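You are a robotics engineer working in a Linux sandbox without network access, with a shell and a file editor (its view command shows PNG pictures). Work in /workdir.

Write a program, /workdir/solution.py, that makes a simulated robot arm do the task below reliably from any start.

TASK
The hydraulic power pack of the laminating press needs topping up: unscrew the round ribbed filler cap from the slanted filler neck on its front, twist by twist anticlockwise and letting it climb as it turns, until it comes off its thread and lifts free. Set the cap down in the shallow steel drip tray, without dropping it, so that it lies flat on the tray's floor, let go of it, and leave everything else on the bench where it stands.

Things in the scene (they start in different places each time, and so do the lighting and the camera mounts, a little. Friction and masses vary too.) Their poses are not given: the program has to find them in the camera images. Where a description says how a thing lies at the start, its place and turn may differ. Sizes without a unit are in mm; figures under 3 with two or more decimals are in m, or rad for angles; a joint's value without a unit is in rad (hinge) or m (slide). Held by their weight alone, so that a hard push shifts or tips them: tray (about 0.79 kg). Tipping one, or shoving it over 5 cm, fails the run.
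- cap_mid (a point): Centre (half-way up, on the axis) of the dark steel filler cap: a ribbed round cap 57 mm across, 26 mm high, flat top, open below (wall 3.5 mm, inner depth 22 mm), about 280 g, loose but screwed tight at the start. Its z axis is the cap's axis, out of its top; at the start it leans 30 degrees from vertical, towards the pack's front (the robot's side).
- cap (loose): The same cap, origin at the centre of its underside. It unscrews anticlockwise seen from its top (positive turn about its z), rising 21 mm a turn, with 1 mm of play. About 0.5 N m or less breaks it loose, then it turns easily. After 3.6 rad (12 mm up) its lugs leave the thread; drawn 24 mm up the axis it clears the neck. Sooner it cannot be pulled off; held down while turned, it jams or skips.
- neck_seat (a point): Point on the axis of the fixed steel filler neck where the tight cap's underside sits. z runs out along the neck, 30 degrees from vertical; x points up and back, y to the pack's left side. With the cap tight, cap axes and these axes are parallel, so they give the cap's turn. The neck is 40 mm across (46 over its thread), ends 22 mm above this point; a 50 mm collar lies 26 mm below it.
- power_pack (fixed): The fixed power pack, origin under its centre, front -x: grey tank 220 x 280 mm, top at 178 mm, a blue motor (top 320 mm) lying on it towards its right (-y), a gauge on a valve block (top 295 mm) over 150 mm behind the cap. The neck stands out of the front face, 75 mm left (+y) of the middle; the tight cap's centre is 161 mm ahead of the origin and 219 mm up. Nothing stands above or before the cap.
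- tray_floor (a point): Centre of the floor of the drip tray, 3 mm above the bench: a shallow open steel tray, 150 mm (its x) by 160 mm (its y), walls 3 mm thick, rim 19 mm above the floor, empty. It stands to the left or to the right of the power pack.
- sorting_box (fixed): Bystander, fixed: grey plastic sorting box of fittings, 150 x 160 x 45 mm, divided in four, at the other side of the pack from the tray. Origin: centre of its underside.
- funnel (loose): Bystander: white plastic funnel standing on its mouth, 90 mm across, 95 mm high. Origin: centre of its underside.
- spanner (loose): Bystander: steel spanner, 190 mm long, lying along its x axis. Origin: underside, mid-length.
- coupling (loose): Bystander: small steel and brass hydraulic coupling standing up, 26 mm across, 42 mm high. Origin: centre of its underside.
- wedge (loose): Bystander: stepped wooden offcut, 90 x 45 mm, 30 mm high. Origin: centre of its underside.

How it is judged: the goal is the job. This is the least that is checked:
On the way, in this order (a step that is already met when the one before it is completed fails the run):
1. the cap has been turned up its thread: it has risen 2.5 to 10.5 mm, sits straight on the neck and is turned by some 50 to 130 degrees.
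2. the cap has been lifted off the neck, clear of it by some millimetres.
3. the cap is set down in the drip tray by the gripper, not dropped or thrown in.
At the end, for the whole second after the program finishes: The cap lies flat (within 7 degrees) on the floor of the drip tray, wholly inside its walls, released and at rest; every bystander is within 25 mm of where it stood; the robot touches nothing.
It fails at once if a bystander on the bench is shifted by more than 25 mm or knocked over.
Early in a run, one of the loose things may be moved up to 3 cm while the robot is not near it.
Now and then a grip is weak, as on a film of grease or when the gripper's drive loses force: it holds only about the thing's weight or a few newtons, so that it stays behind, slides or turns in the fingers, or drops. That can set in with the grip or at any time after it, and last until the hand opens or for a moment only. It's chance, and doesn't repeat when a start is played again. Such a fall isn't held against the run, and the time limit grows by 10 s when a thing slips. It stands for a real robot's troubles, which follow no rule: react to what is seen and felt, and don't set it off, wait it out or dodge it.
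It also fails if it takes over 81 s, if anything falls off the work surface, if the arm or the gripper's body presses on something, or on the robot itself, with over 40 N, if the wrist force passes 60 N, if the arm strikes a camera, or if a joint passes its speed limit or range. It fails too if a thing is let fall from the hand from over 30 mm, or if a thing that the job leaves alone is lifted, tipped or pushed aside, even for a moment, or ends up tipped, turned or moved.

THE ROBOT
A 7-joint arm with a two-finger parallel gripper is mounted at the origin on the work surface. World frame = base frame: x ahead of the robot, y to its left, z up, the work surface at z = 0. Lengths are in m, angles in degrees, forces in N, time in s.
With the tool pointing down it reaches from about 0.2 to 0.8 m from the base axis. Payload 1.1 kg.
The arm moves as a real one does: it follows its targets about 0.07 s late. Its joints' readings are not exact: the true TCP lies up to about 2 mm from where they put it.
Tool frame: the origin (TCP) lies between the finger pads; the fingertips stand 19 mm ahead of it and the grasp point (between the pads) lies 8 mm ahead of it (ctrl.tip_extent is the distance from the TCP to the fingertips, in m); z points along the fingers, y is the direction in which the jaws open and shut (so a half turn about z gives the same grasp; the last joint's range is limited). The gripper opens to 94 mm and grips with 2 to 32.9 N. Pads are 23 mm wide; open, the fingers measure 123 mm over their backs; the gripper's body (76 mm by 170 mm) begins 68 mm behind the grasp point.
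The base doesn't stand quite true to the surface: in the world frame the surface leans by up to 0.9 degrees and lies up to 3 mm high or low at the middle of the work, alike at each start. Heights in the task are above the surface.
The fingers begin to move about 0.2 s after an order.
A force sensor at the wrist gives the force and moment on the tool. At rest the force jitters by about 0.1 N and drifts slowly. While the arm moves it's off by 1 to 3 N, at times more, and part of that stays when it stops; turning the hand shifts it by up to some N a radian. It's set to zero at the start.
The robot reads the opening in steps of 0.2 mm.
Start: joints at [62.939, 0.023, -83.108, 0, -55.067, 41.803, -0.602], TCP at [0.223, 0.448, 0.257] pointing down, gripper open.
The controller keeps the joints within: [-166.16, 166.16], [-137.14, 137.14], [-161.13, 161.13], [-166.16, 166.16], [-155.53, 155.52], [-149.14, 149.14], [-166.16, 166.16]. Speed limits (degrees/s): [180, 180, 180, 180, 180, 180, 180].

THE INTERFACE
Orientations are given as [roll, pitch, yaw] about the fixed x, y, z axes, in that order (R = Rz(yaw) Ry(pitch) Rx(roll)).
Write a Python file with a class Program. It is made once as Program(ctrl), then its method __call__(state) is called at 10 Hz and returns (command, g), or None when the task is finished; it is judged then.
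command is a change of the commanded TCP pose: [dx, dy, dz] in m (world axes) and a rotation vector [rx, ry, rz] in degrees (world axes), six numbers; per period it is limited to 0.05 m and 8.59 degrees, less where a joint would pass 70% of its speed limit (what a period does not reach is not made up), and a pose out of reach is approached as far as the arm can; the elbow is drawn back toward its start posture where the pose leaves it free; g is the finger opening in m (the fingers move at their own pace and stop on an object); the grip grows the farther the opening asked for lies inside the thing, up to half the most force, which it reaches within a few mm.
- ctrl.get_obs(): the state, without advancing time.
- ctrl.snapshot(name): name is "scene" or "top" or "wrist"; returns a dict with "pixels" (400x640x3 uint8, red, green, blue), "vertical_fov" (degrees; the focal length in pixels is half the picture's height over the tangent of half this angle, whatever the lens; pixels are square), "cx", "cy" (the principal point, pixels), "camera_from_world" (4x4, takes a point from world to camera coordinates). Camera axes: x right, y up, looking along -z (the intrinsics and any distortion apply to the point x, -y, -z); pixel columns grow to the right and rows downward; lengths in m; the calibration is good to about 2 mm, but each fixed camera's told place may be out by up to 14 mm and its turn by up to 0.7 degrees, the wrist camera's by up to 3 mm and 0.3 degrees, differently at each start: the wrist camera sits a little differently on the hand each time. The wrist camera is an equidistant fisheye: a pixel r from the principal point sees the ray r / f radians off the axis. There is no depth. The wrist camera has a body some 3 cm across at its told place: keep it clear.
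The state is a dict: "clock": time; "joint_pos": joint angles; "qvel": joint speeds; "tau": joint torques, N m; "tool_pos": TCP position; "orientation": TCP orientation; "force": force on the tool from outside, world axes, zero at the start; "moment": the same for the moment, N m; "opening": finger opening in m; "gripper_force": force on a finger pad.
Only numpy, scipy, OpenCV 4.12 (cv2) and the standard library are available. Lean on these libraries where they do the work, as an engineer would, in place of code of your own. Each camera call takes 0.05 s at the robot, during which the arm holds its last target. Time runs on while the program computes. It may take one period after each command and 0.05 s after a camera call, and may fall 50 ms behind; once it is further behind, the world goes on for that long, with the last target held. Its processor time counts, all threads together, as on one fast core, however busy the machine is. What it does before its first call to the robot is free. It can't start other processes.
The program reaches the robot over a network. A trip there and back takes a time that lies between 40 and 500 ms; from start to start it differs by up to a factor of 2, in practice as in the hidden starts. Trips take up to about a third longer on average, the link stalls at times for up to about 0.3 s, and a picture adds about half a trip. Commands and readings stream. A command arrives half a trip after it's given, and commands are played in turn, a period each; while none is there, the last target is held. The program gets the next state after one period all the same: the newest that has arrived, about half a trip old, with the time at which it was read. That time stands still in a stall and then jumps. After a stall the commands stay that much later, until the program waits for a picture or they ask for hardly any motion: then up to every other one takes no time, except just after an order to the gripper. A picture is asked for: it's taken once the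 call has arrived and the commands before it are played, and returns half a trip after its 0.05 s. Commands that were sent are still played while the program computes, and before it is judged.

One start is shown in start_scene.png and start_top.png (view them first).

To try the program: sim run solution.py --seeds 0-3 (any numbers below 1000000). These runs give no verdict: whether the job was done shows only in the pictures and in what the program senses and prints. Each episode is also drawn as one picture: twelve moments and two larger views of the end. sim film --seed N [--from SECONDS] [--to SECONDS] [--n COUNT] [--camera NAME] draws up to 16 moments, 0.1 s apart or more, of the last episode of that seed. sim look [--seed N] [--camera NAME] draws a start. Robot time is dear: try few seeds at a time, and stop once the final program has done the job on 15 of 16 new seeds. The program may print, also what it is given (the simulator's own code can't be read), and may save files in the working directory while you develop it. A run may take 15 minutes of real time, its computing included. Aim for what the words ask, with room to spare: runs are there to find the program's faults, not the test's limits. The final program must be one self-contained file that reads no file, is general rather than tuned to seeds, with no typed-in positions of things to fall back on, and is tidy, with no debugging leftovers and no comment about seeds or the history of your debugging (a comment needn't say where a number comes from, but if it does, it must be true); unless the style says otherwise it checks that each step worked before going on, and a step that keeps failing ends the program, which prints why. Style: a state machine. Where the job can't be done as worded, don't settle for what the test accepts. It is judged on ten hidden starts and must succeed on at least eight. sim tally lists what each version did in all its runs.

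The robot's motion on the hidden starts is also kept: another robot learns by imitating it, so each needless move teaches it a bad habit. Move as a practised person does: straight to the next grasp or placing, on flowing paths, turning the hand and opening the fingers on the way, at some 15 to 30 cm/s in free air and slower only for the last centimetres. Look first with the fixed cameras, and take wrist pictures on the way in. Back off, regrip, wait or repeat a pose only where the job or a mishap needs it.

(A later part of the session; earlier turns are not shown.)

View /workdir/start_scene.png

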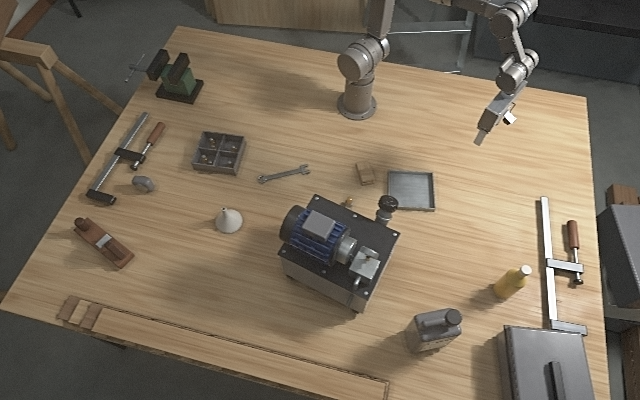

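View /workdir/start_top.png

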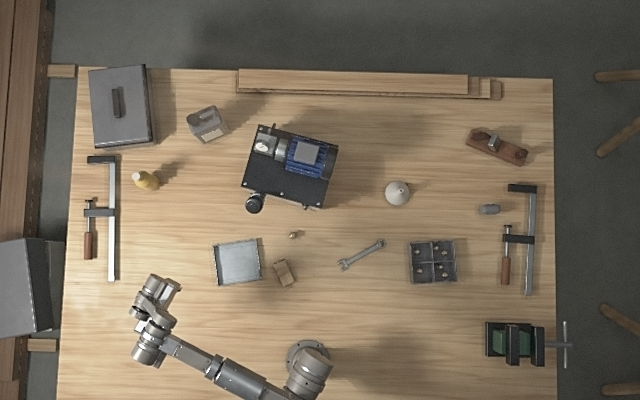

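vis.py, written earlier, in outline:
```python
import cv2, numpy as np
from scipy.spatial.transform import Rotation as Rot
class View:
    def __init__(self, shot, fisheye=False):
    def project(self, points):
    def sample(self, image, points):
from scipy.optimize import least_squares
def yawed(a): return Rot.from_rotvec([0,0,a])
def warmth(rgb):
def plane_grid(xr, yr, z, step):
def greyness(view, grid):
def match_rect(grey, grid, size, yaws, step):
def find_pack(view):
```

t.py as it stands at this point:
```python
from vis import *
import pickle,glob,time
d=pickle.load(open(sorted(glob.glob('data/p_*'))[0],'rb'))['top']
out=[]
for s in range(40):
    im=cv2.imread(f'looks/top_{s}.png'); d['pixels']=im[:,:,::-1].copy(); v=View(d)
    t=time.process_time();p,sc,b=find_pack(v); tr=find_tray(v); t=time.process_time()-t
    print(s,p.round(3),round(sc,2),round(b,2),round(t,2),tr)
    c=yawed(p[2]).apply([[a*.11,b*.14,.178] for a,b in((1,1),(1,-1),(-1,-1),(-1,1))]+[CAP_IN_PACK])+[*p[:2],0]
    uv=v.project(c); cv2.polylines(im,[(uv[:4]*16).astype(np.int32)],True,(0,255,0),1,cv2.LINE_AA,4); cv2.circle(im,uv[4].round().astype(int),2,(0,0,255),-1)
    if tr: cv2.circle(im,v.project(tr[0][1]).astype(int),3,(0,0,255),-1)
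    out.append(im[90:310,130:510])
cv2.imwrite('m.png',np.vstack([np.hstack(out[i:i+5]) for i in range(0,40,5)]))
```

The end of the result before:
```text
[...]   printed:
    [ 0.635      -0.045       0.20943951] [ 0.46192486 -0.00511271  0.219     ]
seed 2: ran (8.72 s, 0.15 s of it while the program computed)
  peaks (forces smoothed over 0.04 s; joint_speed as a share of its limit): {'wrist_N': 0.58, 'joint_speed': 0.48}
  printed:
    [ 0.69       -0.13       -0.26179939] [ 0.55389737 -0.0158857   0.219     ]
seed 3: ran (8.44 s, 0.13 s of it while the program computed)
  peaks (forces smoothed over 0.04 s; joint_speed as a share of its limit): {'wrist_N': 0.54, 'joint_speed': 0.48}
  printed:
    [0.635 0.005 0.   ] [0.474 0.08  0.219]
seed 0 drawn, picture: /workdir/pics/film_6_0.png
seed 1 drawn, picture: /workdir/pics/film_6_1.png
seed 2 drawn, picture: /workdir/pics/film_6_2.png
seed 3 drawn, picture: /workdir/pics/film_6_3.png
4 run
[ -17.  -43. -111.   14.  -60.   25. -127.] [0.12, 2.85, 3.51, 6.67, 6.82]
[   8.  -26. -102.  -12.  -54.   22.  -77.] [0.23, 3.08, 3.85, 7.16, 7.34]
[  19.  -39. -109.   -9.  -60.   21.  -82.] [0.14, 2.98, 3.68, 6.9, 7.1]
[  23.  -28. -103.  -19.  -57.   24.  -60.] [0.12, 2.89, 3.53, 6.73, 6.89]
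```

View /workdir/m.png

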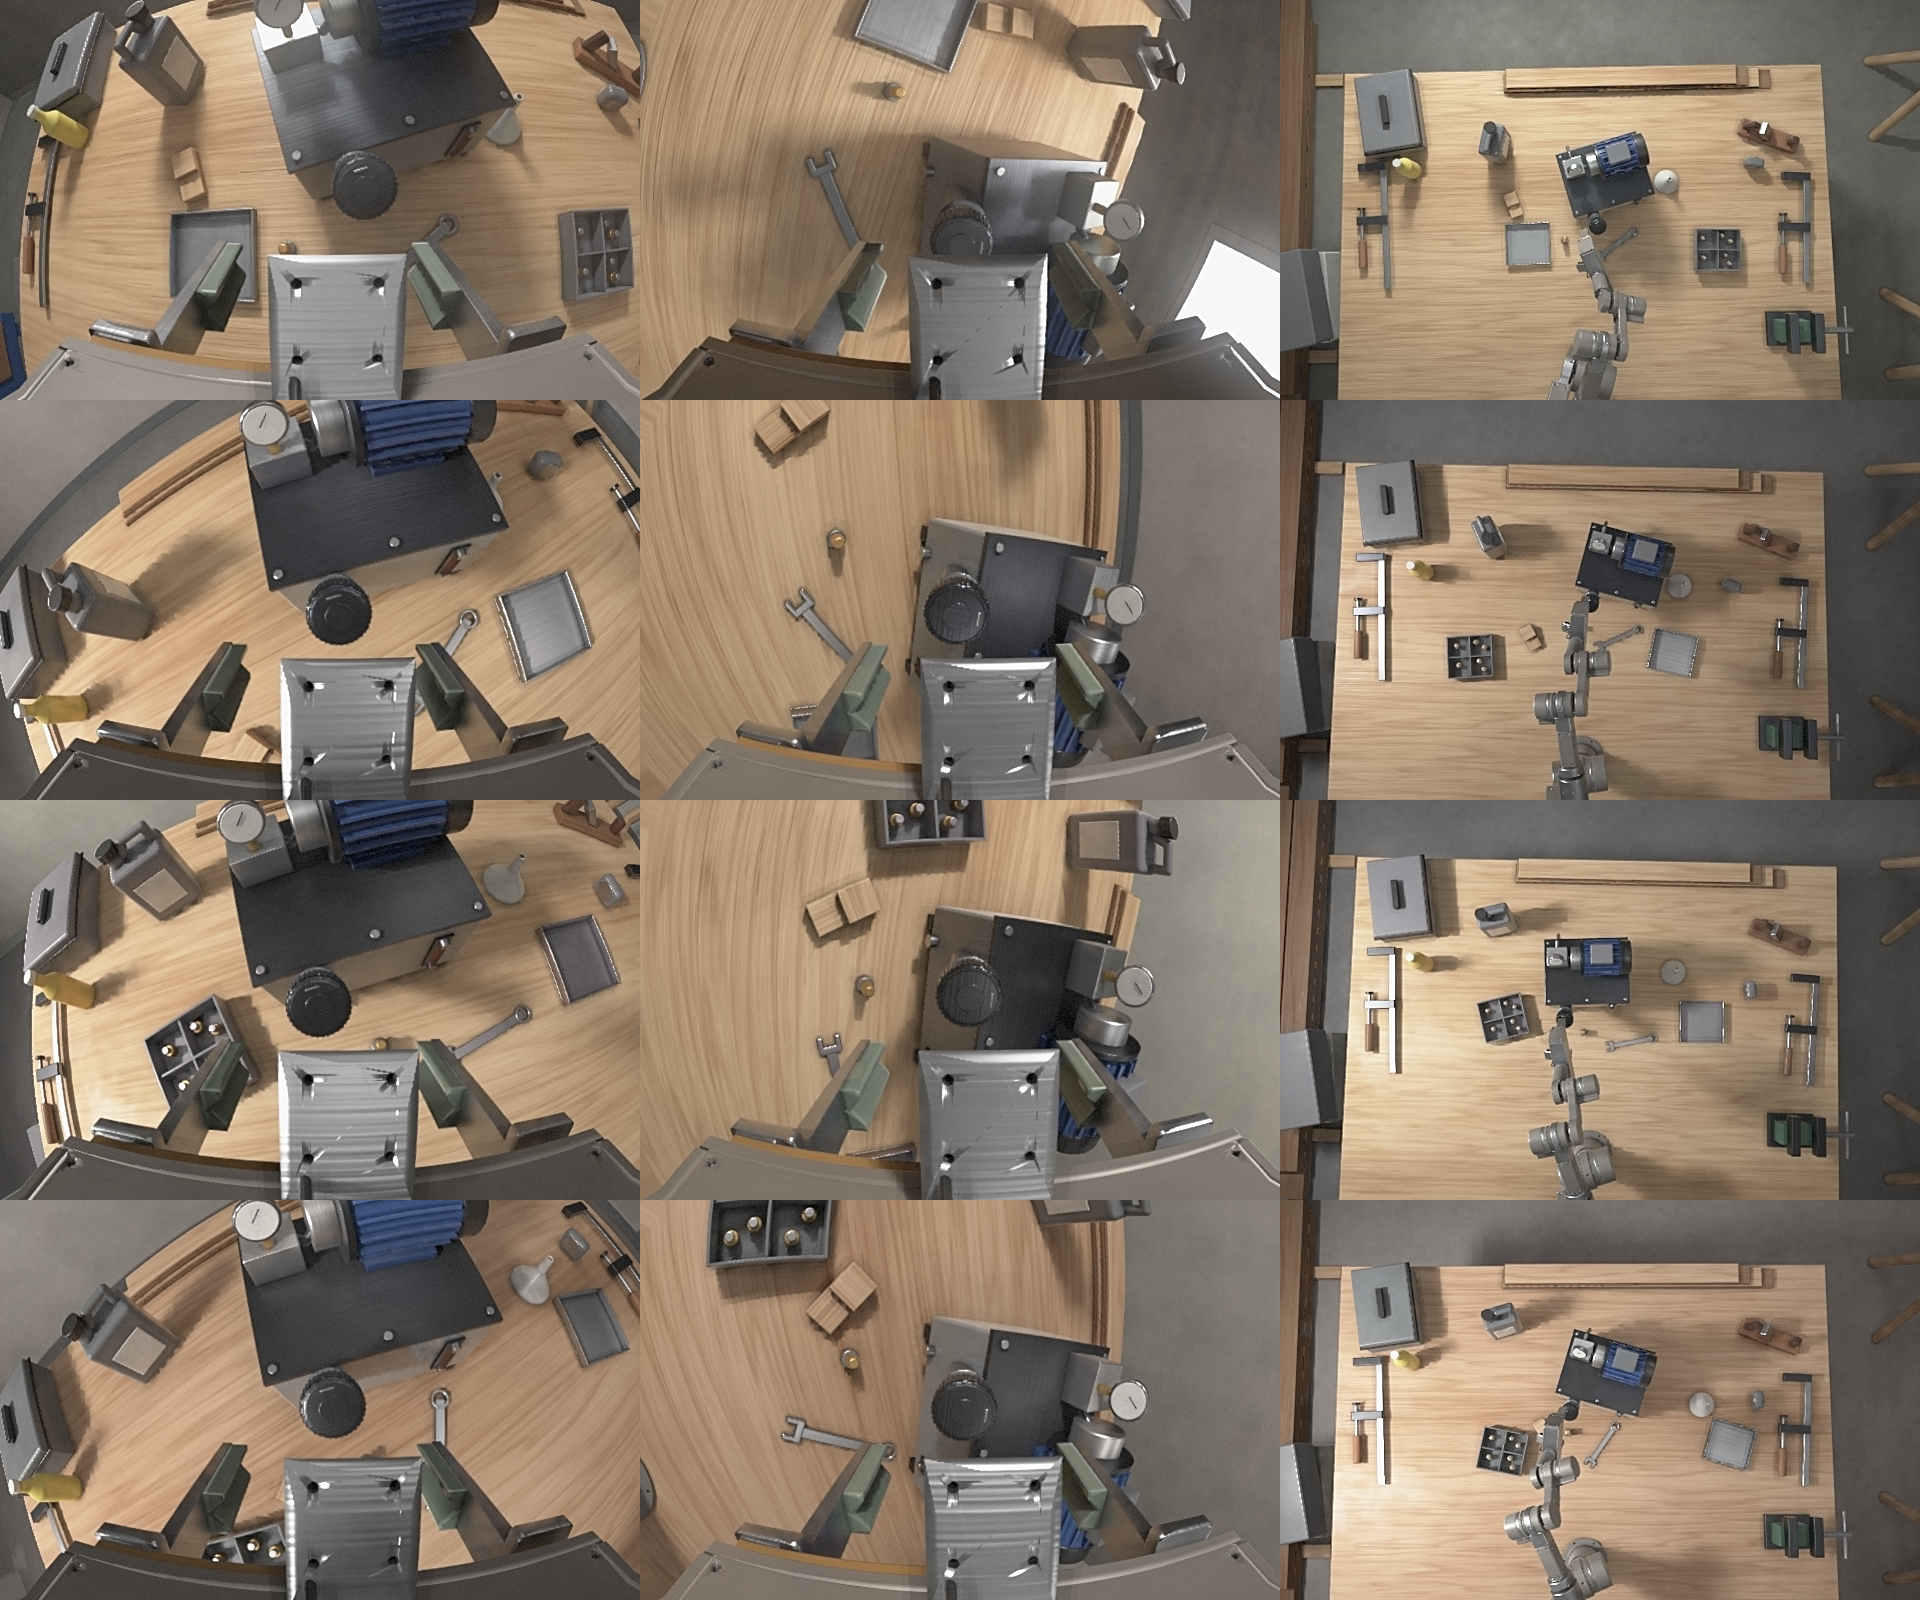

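```bash
cd /workdir; sed -i 's|self.f = .*|self.f = self.rgb.shape[0] / 2 / np.tan(np.radians(shot["vertical_fov"]) / 2)|' vis.py
cat > t.py <<'E'
from vis import *
import pickle,glob
r=[]
for f in sorted(glob.glob('data/q_*')):
    l,s=pickle.load(open(f,'rb')); v=View(s[1][1],True)
    print((View(s[2][1],True).eye-v.eye)*1000, (l[-1][0]['tool_pos']-l[-1][1])*1000,(Rot.from_euler('xyz',l[-1][0]['orientation'],degrees=True)*Rot.from_rotvec(l[-1][2]).inv()).as_rotvec(degrees=True))
    im=v.rgb[70:270,230:530]; im=(255*(im/255.)**.7).astype(np.uint8)
    r.append(cv2.resize(im,None,fx=3,fy=3,interpolation=cv2.INTER_CUBIC))
cv2.imwrite('m.png',np.vstack([np.hstack(r[:2]),np.hstack(r[2:])])[:,:,::-1])
r=[]
for f in sorted(glob.glob('data/q_*')):
    l,s=pickle.load(open(f,'rb')); v=View(s[1][1],True)
    r.append(cv2.resize(v.rgb[225:355,170:500],None,fx=3,fy=3,interpolation=cv2.INTER_CUBIC))
cv2.imwrite('m2.png',np.vstack([np.hstack(r[:2]),np.hstack(r[2:])])[:,:,::-1])
E
python3 t.py
```

View /workdir/m.png

View /workdir/m2.png

```text
[ 1.39546609 -0.07945552  2.09569057] [0.07944256 0.19205131 0.93771593] [0.13000029 0.07193886 0.00449264]
[0.78061729 0.11026896 0.80278047] [0.37676079 0.0657998  0.78930845] [ 0.05529053 -0.03639358  0.02795902]
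[0.33071986 0.07204946 0.4293282 ] [0.42821427 0.2402485  0.71580795] [ 0.08997888 -0.03986158  0.03444309]
[0.71667314 0.33714924 0.98082747] [0.84204058 0.18972493 1.37880659] [ 0.07238847 -0.10404526  0.02893069]
```

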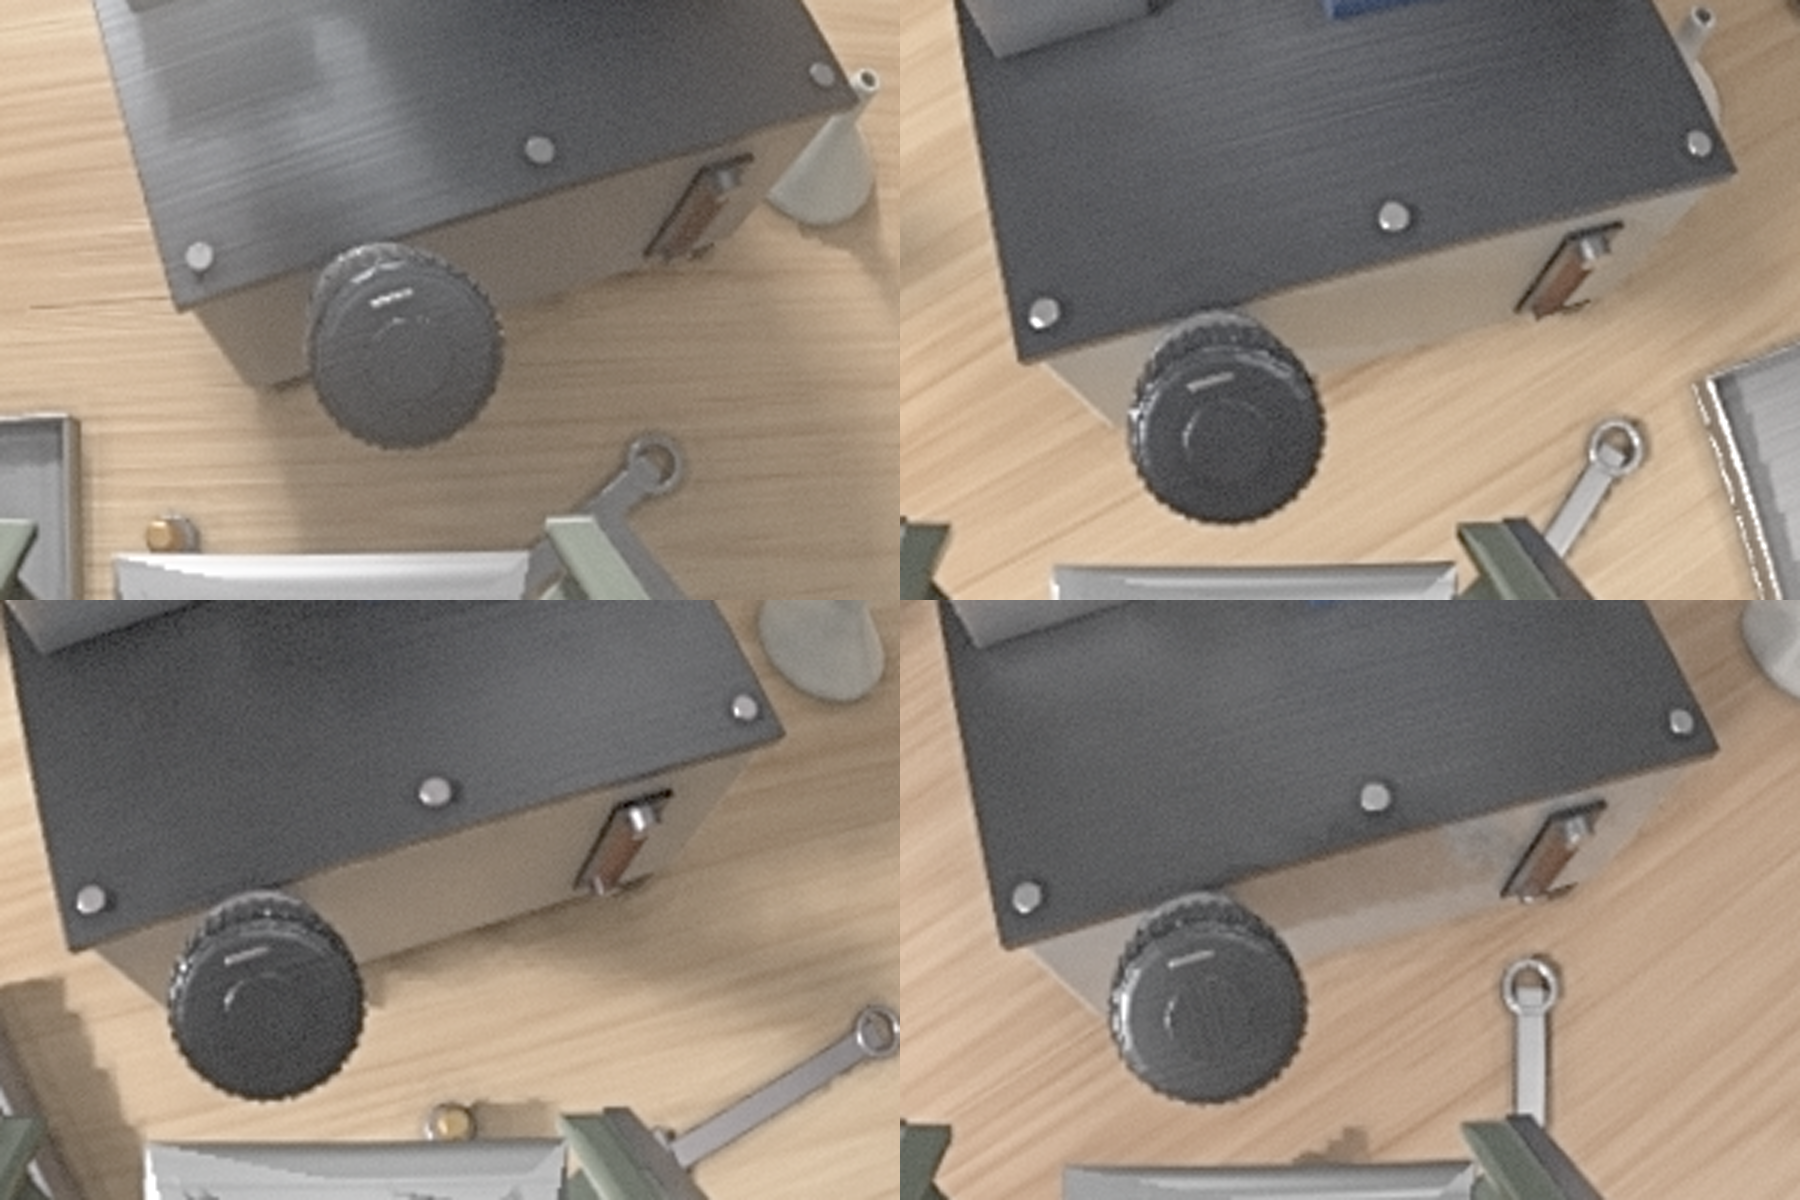

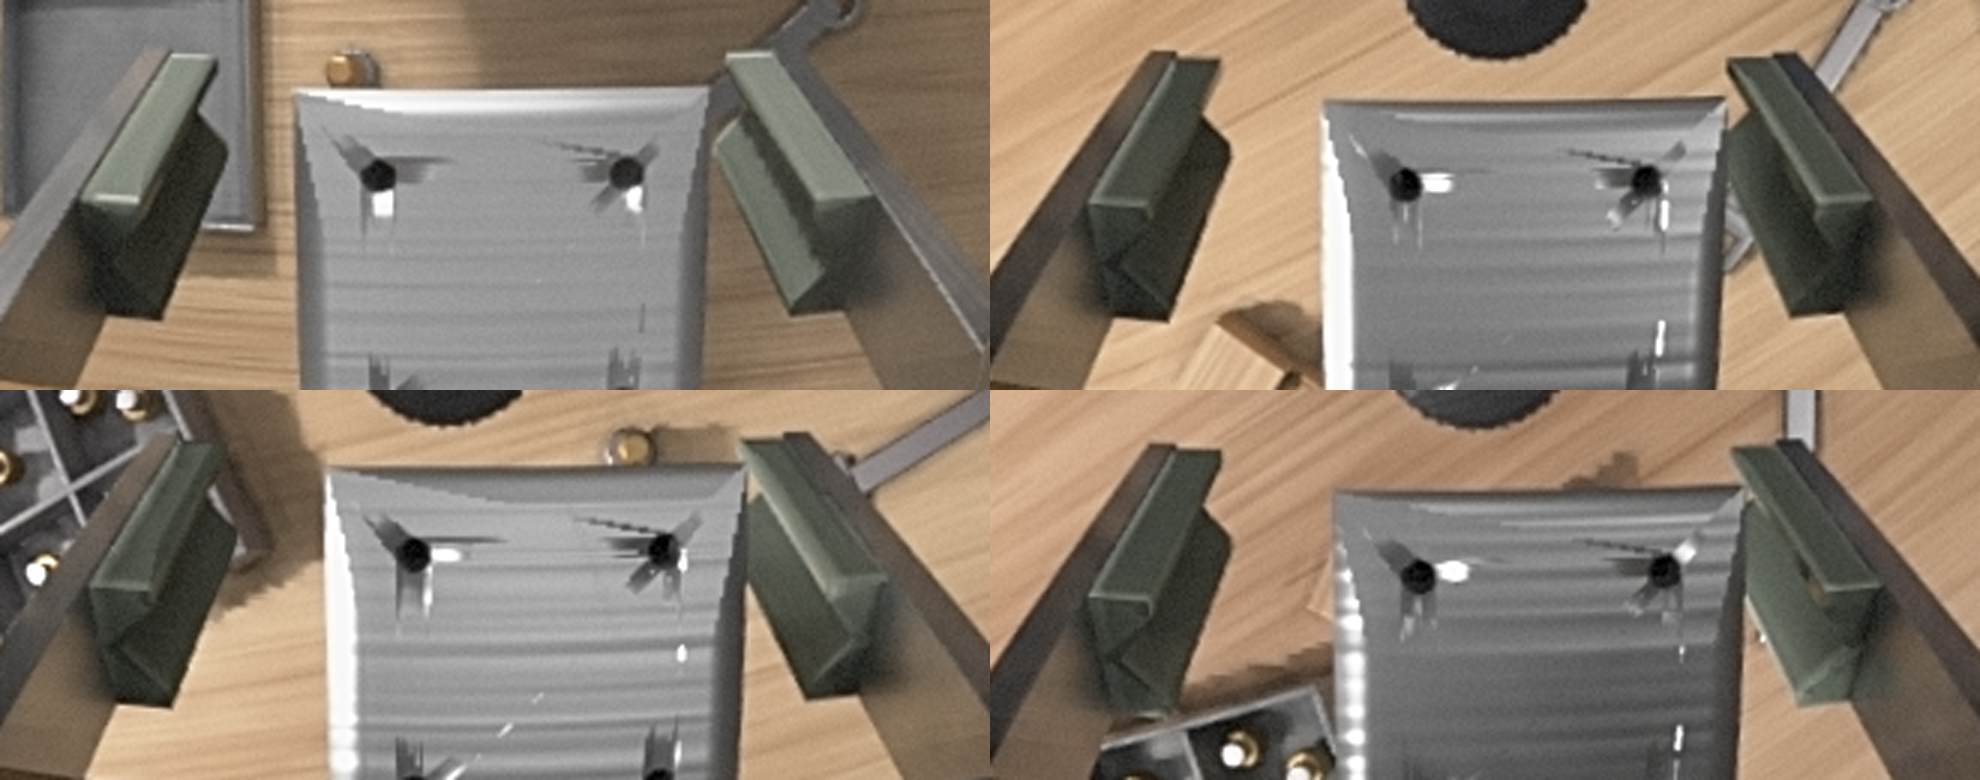

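```bash
cd /workdir; cat >> vis.py <<'E'

CAP_RADIUS=.028; CAP_HEIGHT=.026; CHAMFER=.002
NECK=Rot.from_rotvec([0,-NECK_LEAN,0])
def woodness(rgb):
    im=np.log(cv2.GaussianBlur(rgb.astype(np.float32),(0,0),.7)+10)
    return 2*im[...,0]-im[...,2]
def cap_outline(centre, frame, eye, n=48):
    a=np.arange(n)*2*np.pi/n
    out=frame.apply(np.c_[np.cos(a),np.sin(a),0*a])
    near=out@(eye-centre)>CAP_RADIUS
    h=np.where(near,-CAP_HEIGHT/2,CAP_HEIGHT/2-CHAMFER)
    return centre+CAP_RADIUS*out+h[:,None]*frame.apply(UP), out
def lid_outline():
    hx,hy=LID_SIZE/2
    y=np.r_[np.linspace(-hy+.005,.035,24),np.linspace(.115,hy-.005,5)]; x=np.linspace(-hx+.005,0,14)
    p=[(-hx,b,-1,0) for b in y]+[(a,hy,0,1) for a in x]+[(a,-hy,0,-1) for a in x[:10]]
    p=np.array(p)
    return np.c_[p[:,:2],np.full(len(p),LID_Z)]-CAP_IN_PACK, np.c_[p[:,2:],np.zeros(len(p))]
def pack_outline(pose,eye):
    turn=yawed(pose[3]); p,n=lid_outline()
    cp,cn=cap_outline(pose[:3],turn*NECK,eye)
    return np.vstack([turn.apply(p)+pose[:3],cp]),np.vstack([turn.apply(n),cn])
def image_normals(view,p,n):
    uv=view.project(p); d=view.project(p+1e-3*n)-uv
    t=view.project(p+1e-3*np.cross(UP,n))-uv
    return uv,d/np.linalg.norm(d,axis=1,keepdims=True)
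def lookup(im,uv):
    uv=uv.astype(np.float32)
    return cv2.remap(im,uv[...,0],uv[...,1],cv2.INTER_LINEAR,borderMode=cv2.BORDER_REPLICATE)
def slide(view,outline,pose,reach,step):
    im=cv2.GaussianBlur(woodness(view.rgb),(0,0),1.5)
    p,n=outline(pose); _,d=image_normals(view,p,n)
    sh=plane_grid((-reach,reach),(-reach,reach),0.,step).reshape(-1,3)
    uv=view.project(p+sh[:,None])
    sc=np.clip(lookup(im,uv+2.5*d)-lookup(im,uv-2.5*d),-.3,.3).mean(axis=1)
    pose=pose.copy(); pose[:2]+=sh[sc.argmax(),:2]; return pose
def fit_outline(view,outline,pose,sigma,reaches=(6,4,2.5,2)):
    im=woodness(view.rgb); prior=pose.copy()
    for reach in reaches:
        uv,d=image_normals(view,*outline(pose))
        s=np.arange(-reach,reach+.01,.25)
        line=uv[:,None]+s[:,None]*d[:,None]
        g=lookup(im,line+d[:,None])-lookup(im,line-d[:,None])
        k=g.argmax(axis=1); ok=(g.max(axis=1)>.06)&(k>0)&(k<len(s)-1)
        edge=line[np.arange(len(k)),k]
        def res(q):
            return np.r_[((view.project(outline(q)[0])-edge)*d).sum(axis=1)[ok],(q-prior)/sigma]
        r=least_squares(res,pose,loss='soft_l1',f_scale=.5,x_scale=sigma,max_nfev=8); pose=r.x
    e=np.full(len(ok),np.nan); e[ok]=r.fun[:ok.sum()]
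    return pose,e,edge
E
cat > t.py <<'E'
from vis import *
import pickle,glob,time
np.set_printoptions(precision=1,suppress=True,linewidth=200)
r=[]
for f in sorted(glob.glob('data/q_*')):
    l,s=pickle.load(open(f,'rb')); pk,_,_=find_pack(View(s[0][1]))
    pose=np.r_[yawed(pk[2]).apply(CAP_IN_PACK)+[*pk[:2],0],pk[2]]
    sc=[1e3,1e3,1e3,57.3]
    print(pose*sc)
    for k in (1,2,3):
        t=time.process_time()
        v=View(s[k][1],True); o=lambda q:pack_outline(q,v.eye)
        if k==1: pose=slide(v,o,pose,.048,.003)
        pose,e,edge=fit_outline(v,o,pose,np.array([.02,.02,.01,.1]))
        print(k,pose*sc,np.mean(abs(e)<1).round(2),round(time.process_time()-t,2))
        if k==1: print(e[:53],'\n',e[53:])
        im=cv2.resize(v.rgb,None,fx=3,fy=3,interpolation=cv2.INTER_CUBIC)
        for u in v.project(o(pose)[0]): cv2.circle(im,(u*3+1).round().astype(int),1,(0,255,0),-1)
        if k==1: r.append(im[210:810,690:1590])
cv2.imwrite('m.png',np.vstack([np.hstack(r[:2]),np.hstack(r[2:])])[:,:,::-1])
E
python3 t.py
```

View /workdir/m.png

```text
[461.9  -5.1 219.   12. ]
1 [474.  -36.  211.2  13.6] 0.6 0.15
[ nan  nan -0.1  nan  nan  nan  nan  nan  0.9  0.4  0.4 -0.1  0.4  0.7  0.2 -0.3 -0.3 -0.3 -0.6 -1.1 -1.3 -1.6  nan  nan  nan  nan  nan  1.2  1.5  nan  nan  nan  nan  nan  nan  nan  nan  nan  nan
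  nan  nan  nan  nan -0.9 -0.6 -0.4 -0.4 -0.2  0.1  0.1  0.3  0.6  0.6] 
 [ 0.3 -0.2 -0.7 -0.4  0.1  0.3  nan  nan  nan  nan  1.4  0.1 -0.1 -0.1  0.1 -0.1 -0.6  0.4 -0.1 -0.1 -0.4  0.1  0.3 -0.2  0.1  0.6  0.1  0.5  0.   0.8  0.3  0.   0.5 -0.5 -0.  -0.3  0.2 -0.  -0.8
 -1.  -0.8 -0.3  1.   1.5  0.8  1.5  1.5  0.3]
2 [474.2 -36.  211.2  13.9] 0.55 0.11
3 [478.7 -43.5 201.5  17.9] 0.35 0.12
[553.9 -15.9 219.  -15. ]
1 [540.5 -17.3 216.6 -14.6] 0.62 0.14
[ 1.1  0.1 -0.6 -0.4  0.9 -0.6 -0.1  1.  -0.8 -1.3 -1.  -0.5 -0.7  0.  -0.4 -0.2  0.1 -0.4 -0.1 -0.9 -0.1 -0.6 -0.5 -0.8 -1.  -1.  -0.5  nan  nan -0.4 -0.1  0.1  0.4 -0.3 -0.3 -0.3 -0.5 -0.8 -0.8
 -0.5 -0.8 -0.8  0.  -0.1  0.2  0.4 -0.4 -0.2  0.1  0.  -0.3 -0.   0.2] 
 [-1.2 -0.9 -0.3 -0.5  0.1 -0.5  0.6  0.3  0.9  0.8  0.1  1.8  2.2  nan  nan  nan  nan  nan  nan  nan  nan  nan  nan  nan  nan  nan  nan  nan  nan  nan  2.1  2.   2.1  2.   1.3  0.2  0.3 -0.3 -0.9
 -0.8 -1.1 -1.2 -1.8  nan -1.6 -1.1 -0.8 -1. ]
2 [540.5 -17.3 216.8 -14.7] 0.69 0.12
3 [546.6 -26.2 208.6 -12.2] 0.43 0.11
[474.  80. 219.   0.]
1 [476.6  89.8 213.    1.2] 0.63 0.15
[ nan  1.6  1.9  1.3  1.6  0.8  1.   0.5 -0.   0.5 -0.   0.4  0.2  0.1  0.1 -0.1 -0.4 -0.4 -1.  -1.2 -1.  -0.8 -0.8 -1.1  nan  nan  nan  nan  nan  nan  nan  nan  nan  nan  nan  nan  nan  nan  nan
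  nan  nan  nan  nan  nan -1.5 -1.3 -1.  -1.  -0.7 -1.2 -0.2 -0.9 -0.6] 
 [ 0.7  0.7  0.7 -0.   nan  1.   1.5  0.4  1.5 -1.3 -0.1  0.2 -0.4  0.4  0.6  0.1  0.   0.5  0.2  0.4  0.4  0.1  0.1  0.3  0.1  0.8  0.8  0.5  0.5  1.   0.5  0.3  0.5  0.3  0.6  0.3 -0.1  0.2  0.2
  0.5  0.8  0.5 -0.2  0.8  0.9  0.6  0.7  0.4]
2 [476.4  89.8 213.8   1.2] 0.61 0.13
3 [475.9  87.5 215.6   3.6] 0.46 0.11
[520.1  46.1 219.  -18. ]
1 [517.3  44.7 212.8 -17.9] 0.63 0.16
[ 2.3  2.3  1.5  1.9  1.9  1.1  1.3  0.5 -0.   0.2 -0.4 -0.2 -0.5 -0.5 -0.6 -0.9 -0.4 -0.7 -0.3 -0.6 -1.1 -1.2 -1.5 -1.8  nan  nan  nan  nan  nan  nan  nan  nan  nan  nan  nan  nan  nan  nan  nan
  nan  nan  nan  nan -1.5 -1.2 -0.9 -0.6 -0.5 -0.2 -0.3  0.2 -0.2  0.1] 
 [ 1.   1.4  0.8  1.  -0.1  nan  0.4 -0.7  0.2 -0.3 -0.7 -1.  -0.1 -0.5  0.4 -0.1  0.   0.5  0.2  0.6  nan  0.3  0.6  0.4  0.7  0.5  0.3  0.6  0.7  0.8  0.4 -0.   0.4  0.2 -0.4 -0.3  0.  -0.1 -0.2
  0.6  0.2  0.5  0.  -0.9  0.1  0.1  1.   0.8]
2 [516.8  44.8 213.4 -17.6] 0.63 0.12
3 [516.8  41.9 217.9 -16.1] 0.49 0.13
```

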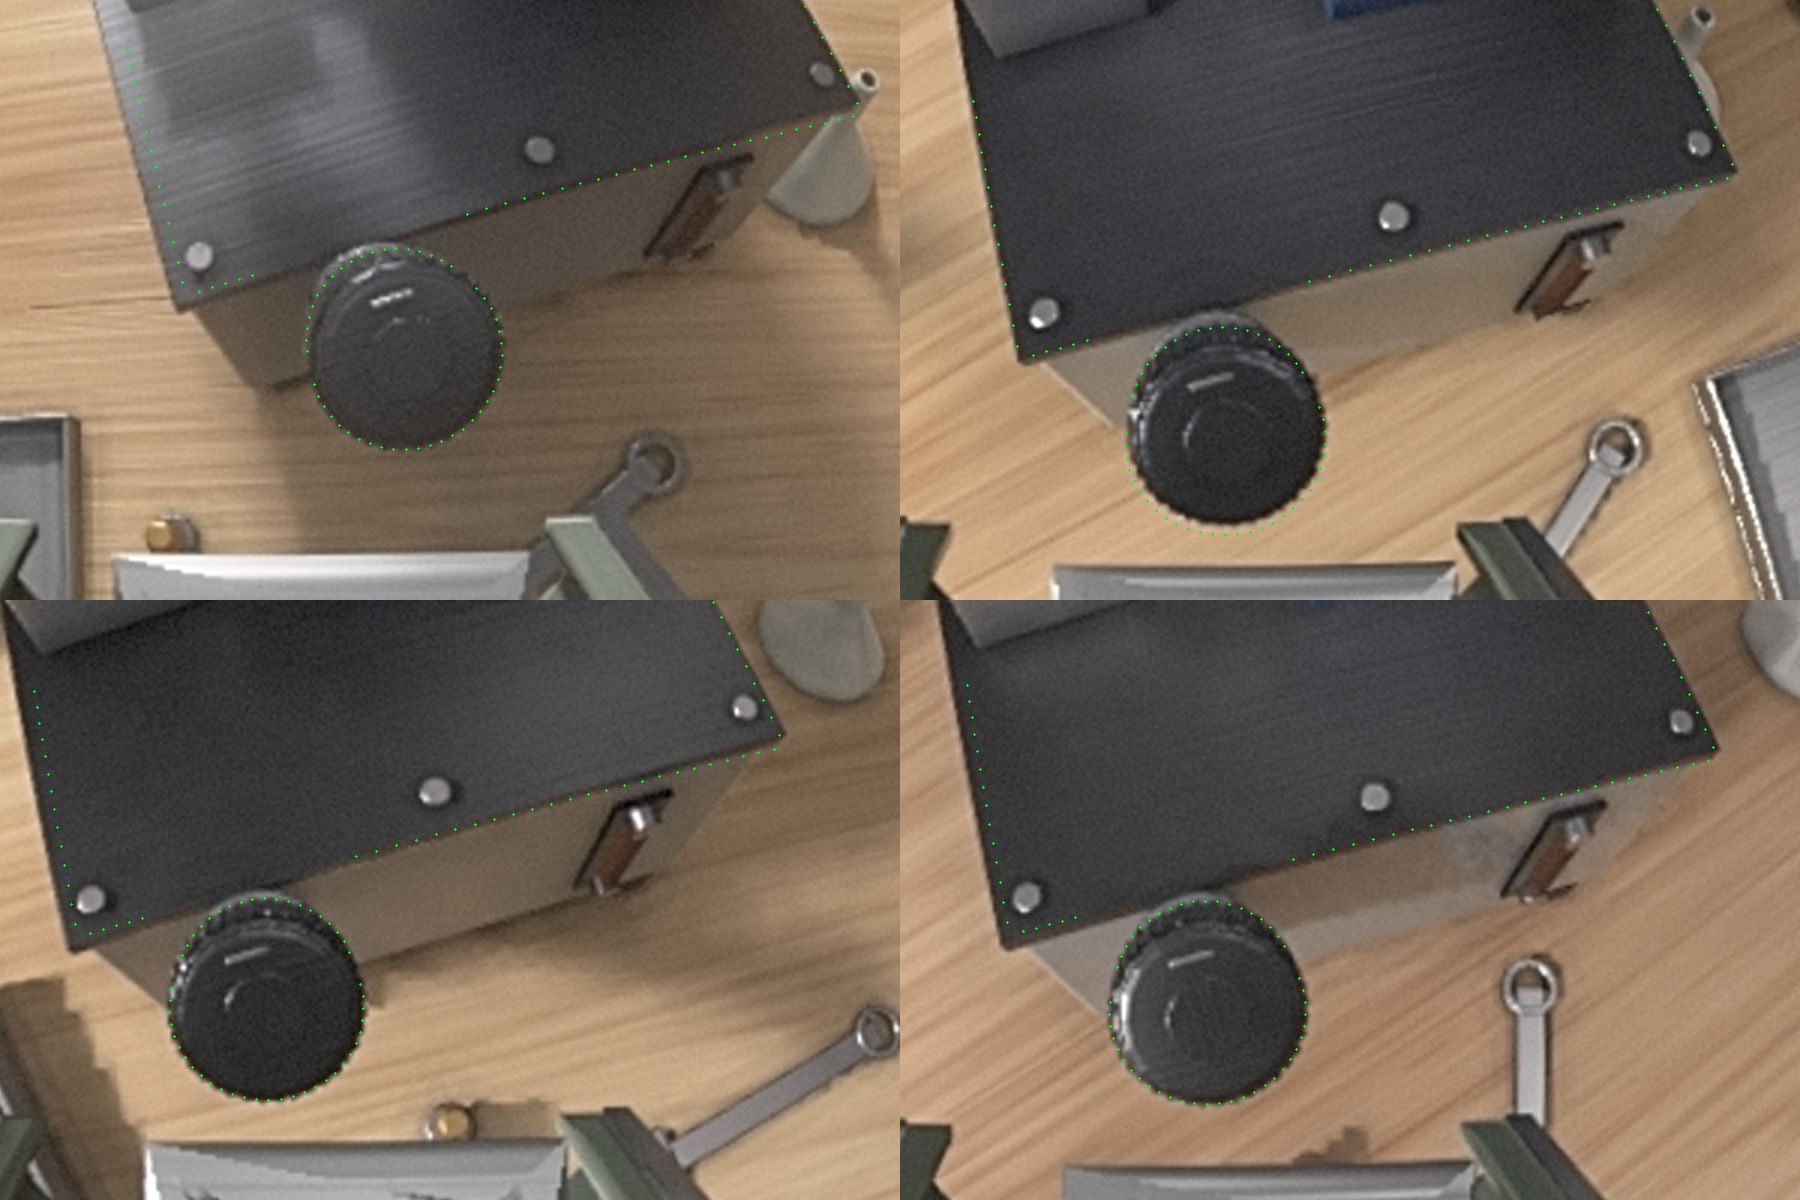

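```bash
cd /workdir; cat > t.py <<'E'
from vis import *
import vis
import pickle,glob,time
np.set_printoptions(precision=1,suppress=True,linewidth=200)
r=[]
for f in sorted(glob.glob('data/q_*')):
    l,s=pickle.load(open(f,'rb')); pk,_,_=find_pack(View(s[0][1]))
    pose=np.r_[yawed(pk[2]).apply(CAP_IN_PACK)+[*pk[:2],0],pk[2],.228,.288,.028]
    sc=[1e3,1e3,1e3,57.3,1e3,1e3,1e3]
    for k in (1,2,3):
        v=View(s[k][1],True)
        def o(q):
            vis.LID_SIZE=q[4:6]; vis.CAP_RADIUS=q[6]
            return pack_outline(q,v.eye)
        if k==1: pose=slide(v,o,pose,.048,.003)
        pose,e,edge=fit_outline(v,o,pose,np.array([.02,.02,.003,.1,.01,.01,.002]),(7,6,4,3,2))
        print(k,pose*sc,np.mean(abs(e)<1).round(2))
        if k==1: print(e[:53],'\n',e[53:])
E
python3 t.py
```

```text
1 [474.2 -36.  210.8  15.7 227.5 286.8  27.9] 0.87
[-0.3 -0.4 -1.6  0.9  0.4  1.1  1.1  0.9 -0.6 -0.9 -0.7 -0.7 -0.2  0.1  0.1  0.1 -0.2 -0.2  0.5 -0.5 -0.2  0.   0.  -0.5  0.2  0.6  0.6  0.4  0.1 -0.2 -0.2  0.2  0.5  0.2 -0.  -0.3  0.2 -0.1 -0.3
  0.2 -0.3 -0.1 -0.3 -0.6  0.2  0.2 -0.  -0.  -0.3  0.5  0.5  0.3  0.3] 
 [-0.1 -0.6 -0.6  0.2 -1.1  0.6  nan  nan  2.1  1.3  1.1  0.  -1.  -0.5 -0.5  0.2 -0.3 -0.1  0.1 -0.2 -0.4  0.   0.3  0.5  0.5 -0.  -0.   0.5 -0.   0.2  0.5 -0.5  0.3 -0.4 -0.2 -0.4 -0.1 -0.1 -0.5
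 -0.8 -1.  -0.5  0.6  1.1  1.9  1.4  1.4 -0.1]
2 [474.3 -35.9 211.3  15.7 228.1 286.5  28.1] 0.87
3 [473.  -40.9 210.2  16.4 225.7 282.4  26.8] 0.41
1 [543.  -18.9 213.3 -14.4 225.4 283.4  27.3] 0.97
[ 0.7  0.2 -0.5 -0.5 -0.3 -0.   0.5 -0.3 -0.8 -0.8 -0.8 -0.3 -0.  -0.3  0.5  0.5  0.7  0.2  0.2 -0.3  0.5  0.2  0.2 -0.  -0.3  0.2  0.5 -0.3 -0.   0.3 -0.2  0.   0.3  0.   0.   0.   0.3 -0.5 -0.2
  0.3 -0.2 -0.2  0.  -0.1  0.2  0.2 -0.3 -0.3 -0.  -0.   0.2  0.2  0.5] 
 [-0.3  0.5  0.7  0.2  0.5  1.  -0.   0.5 -0.3 -1.5 -1.5 -0.  -0.8 -0.3  0.2 -0.3 -0.3  0.2  0.5  0.2  0.2  0.   0.3  0.   0.  -0.2  0.   0.3  0.   0.3 -0.2 -0.2  0.3  0.   0.5 -0.5 -0.2 -0.2 -0.7
  0.   0.3 -0.  -0.5 -1.8 -0.  -0.   0.7  0.5]
2 [543.  -18.8 214.  -14.4 225.4 282.7  27.3] 0.97
3 [542.8 -22.  216.5 -14.8 232.2 285.8  26.7] 0.53
1 [476.   89.7 215.1   2.6 226.2 285.2  27.4] 0.96
[ 0.8  0.3 -0.5  0.  -0.2  0.  -0.2 -0.2 -0.3 -0.5 -0.3 -0.   0.2  0.2  0.2 -0.  -0.  -0.  -0.3 -0.  -0.3  0.7  0.7  0.7  0.2 -0.   0.5 -1.  -0.5  0.3 -0.2  0.  -0.5  0.   0.3 -0.5 -0.2  0.   0.
 -0.   0.2  0.2 -0.   0.1  0.1  0.1  0.1  0.   0.   0.   0.   0.   0. ] 
 [ 0.1  0.6  0.8 -0.4  nan  0.6  0.3  0.6  1.1 -1.7 -0.7 -0.2 -0.5 -0.2  0.  -0.2 -0.3 -0.  -0.   0.2  0.2 -0.  -0.1  0.4  0.2  0.2  0.2  0.2 -0.3  0.4  0.2  0.2 -0.5  0.2  0.2 -0.8 -0.8 -0.5 -0.5
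  0.   0.  -0.2 -1.   0.5 -0.2  0.3  0.3  0.1]
2 [476.   89.7 215.3   2.7 226.8 284.7  27.4] 0.94
3 [475.3  87.1 215.3   2.8 232.5 284.3  27.3] 0.5
1 [516.6  44.7 216.3 -16.3 227.8 282.1  27.4] 0.93
[ 0.2  0.5 -0.3 -0.   0.5  0.2  0.2 -0.3 -0.8 -0.5 -0.8 -0.3 -0.5 -0.3 -0.3 -0.3  0.2  0.2  0.3  0.8  0.8  0.3  0.3  0.3 -0.5  0.  -0.5 -0.2  0.3 -0.5 -0.  -0.5 -0.   0.2 -0.3 -0.   0.2  0.5  0.2
  0.2 -0.3 -0.  -0.   0.1  0.1  0.1  0.1  0.1 -0.2  0.1  0.1 -0.5  0.3] 
 [ 0.6  1.3  0.8  0.8 -0.2  1.3  0.5 -0.2  0.  -1.  -1.  -1.3 -0.8 -1.  -0.  -0.5 -0.   0.2  0.2  0.7  0.5  0.2  0.5 -0.   0.2 -0.   0.2  0.2 -0.2  0.3  0.  -0.2  0.3  0.  -0.5 -0.7 -0.4 -0.7 -0.2
  0.3  0.6 -0.7 -0.2 -1.2  0.1 -0.2  0.8  0.6]
2 [516.6  44.7 215.7 -16.4 227.1 282.5  27.5] 0.94
3 [516.   42.5 219.1 -17.2 235.5 283.8  27.7] 0.54
```

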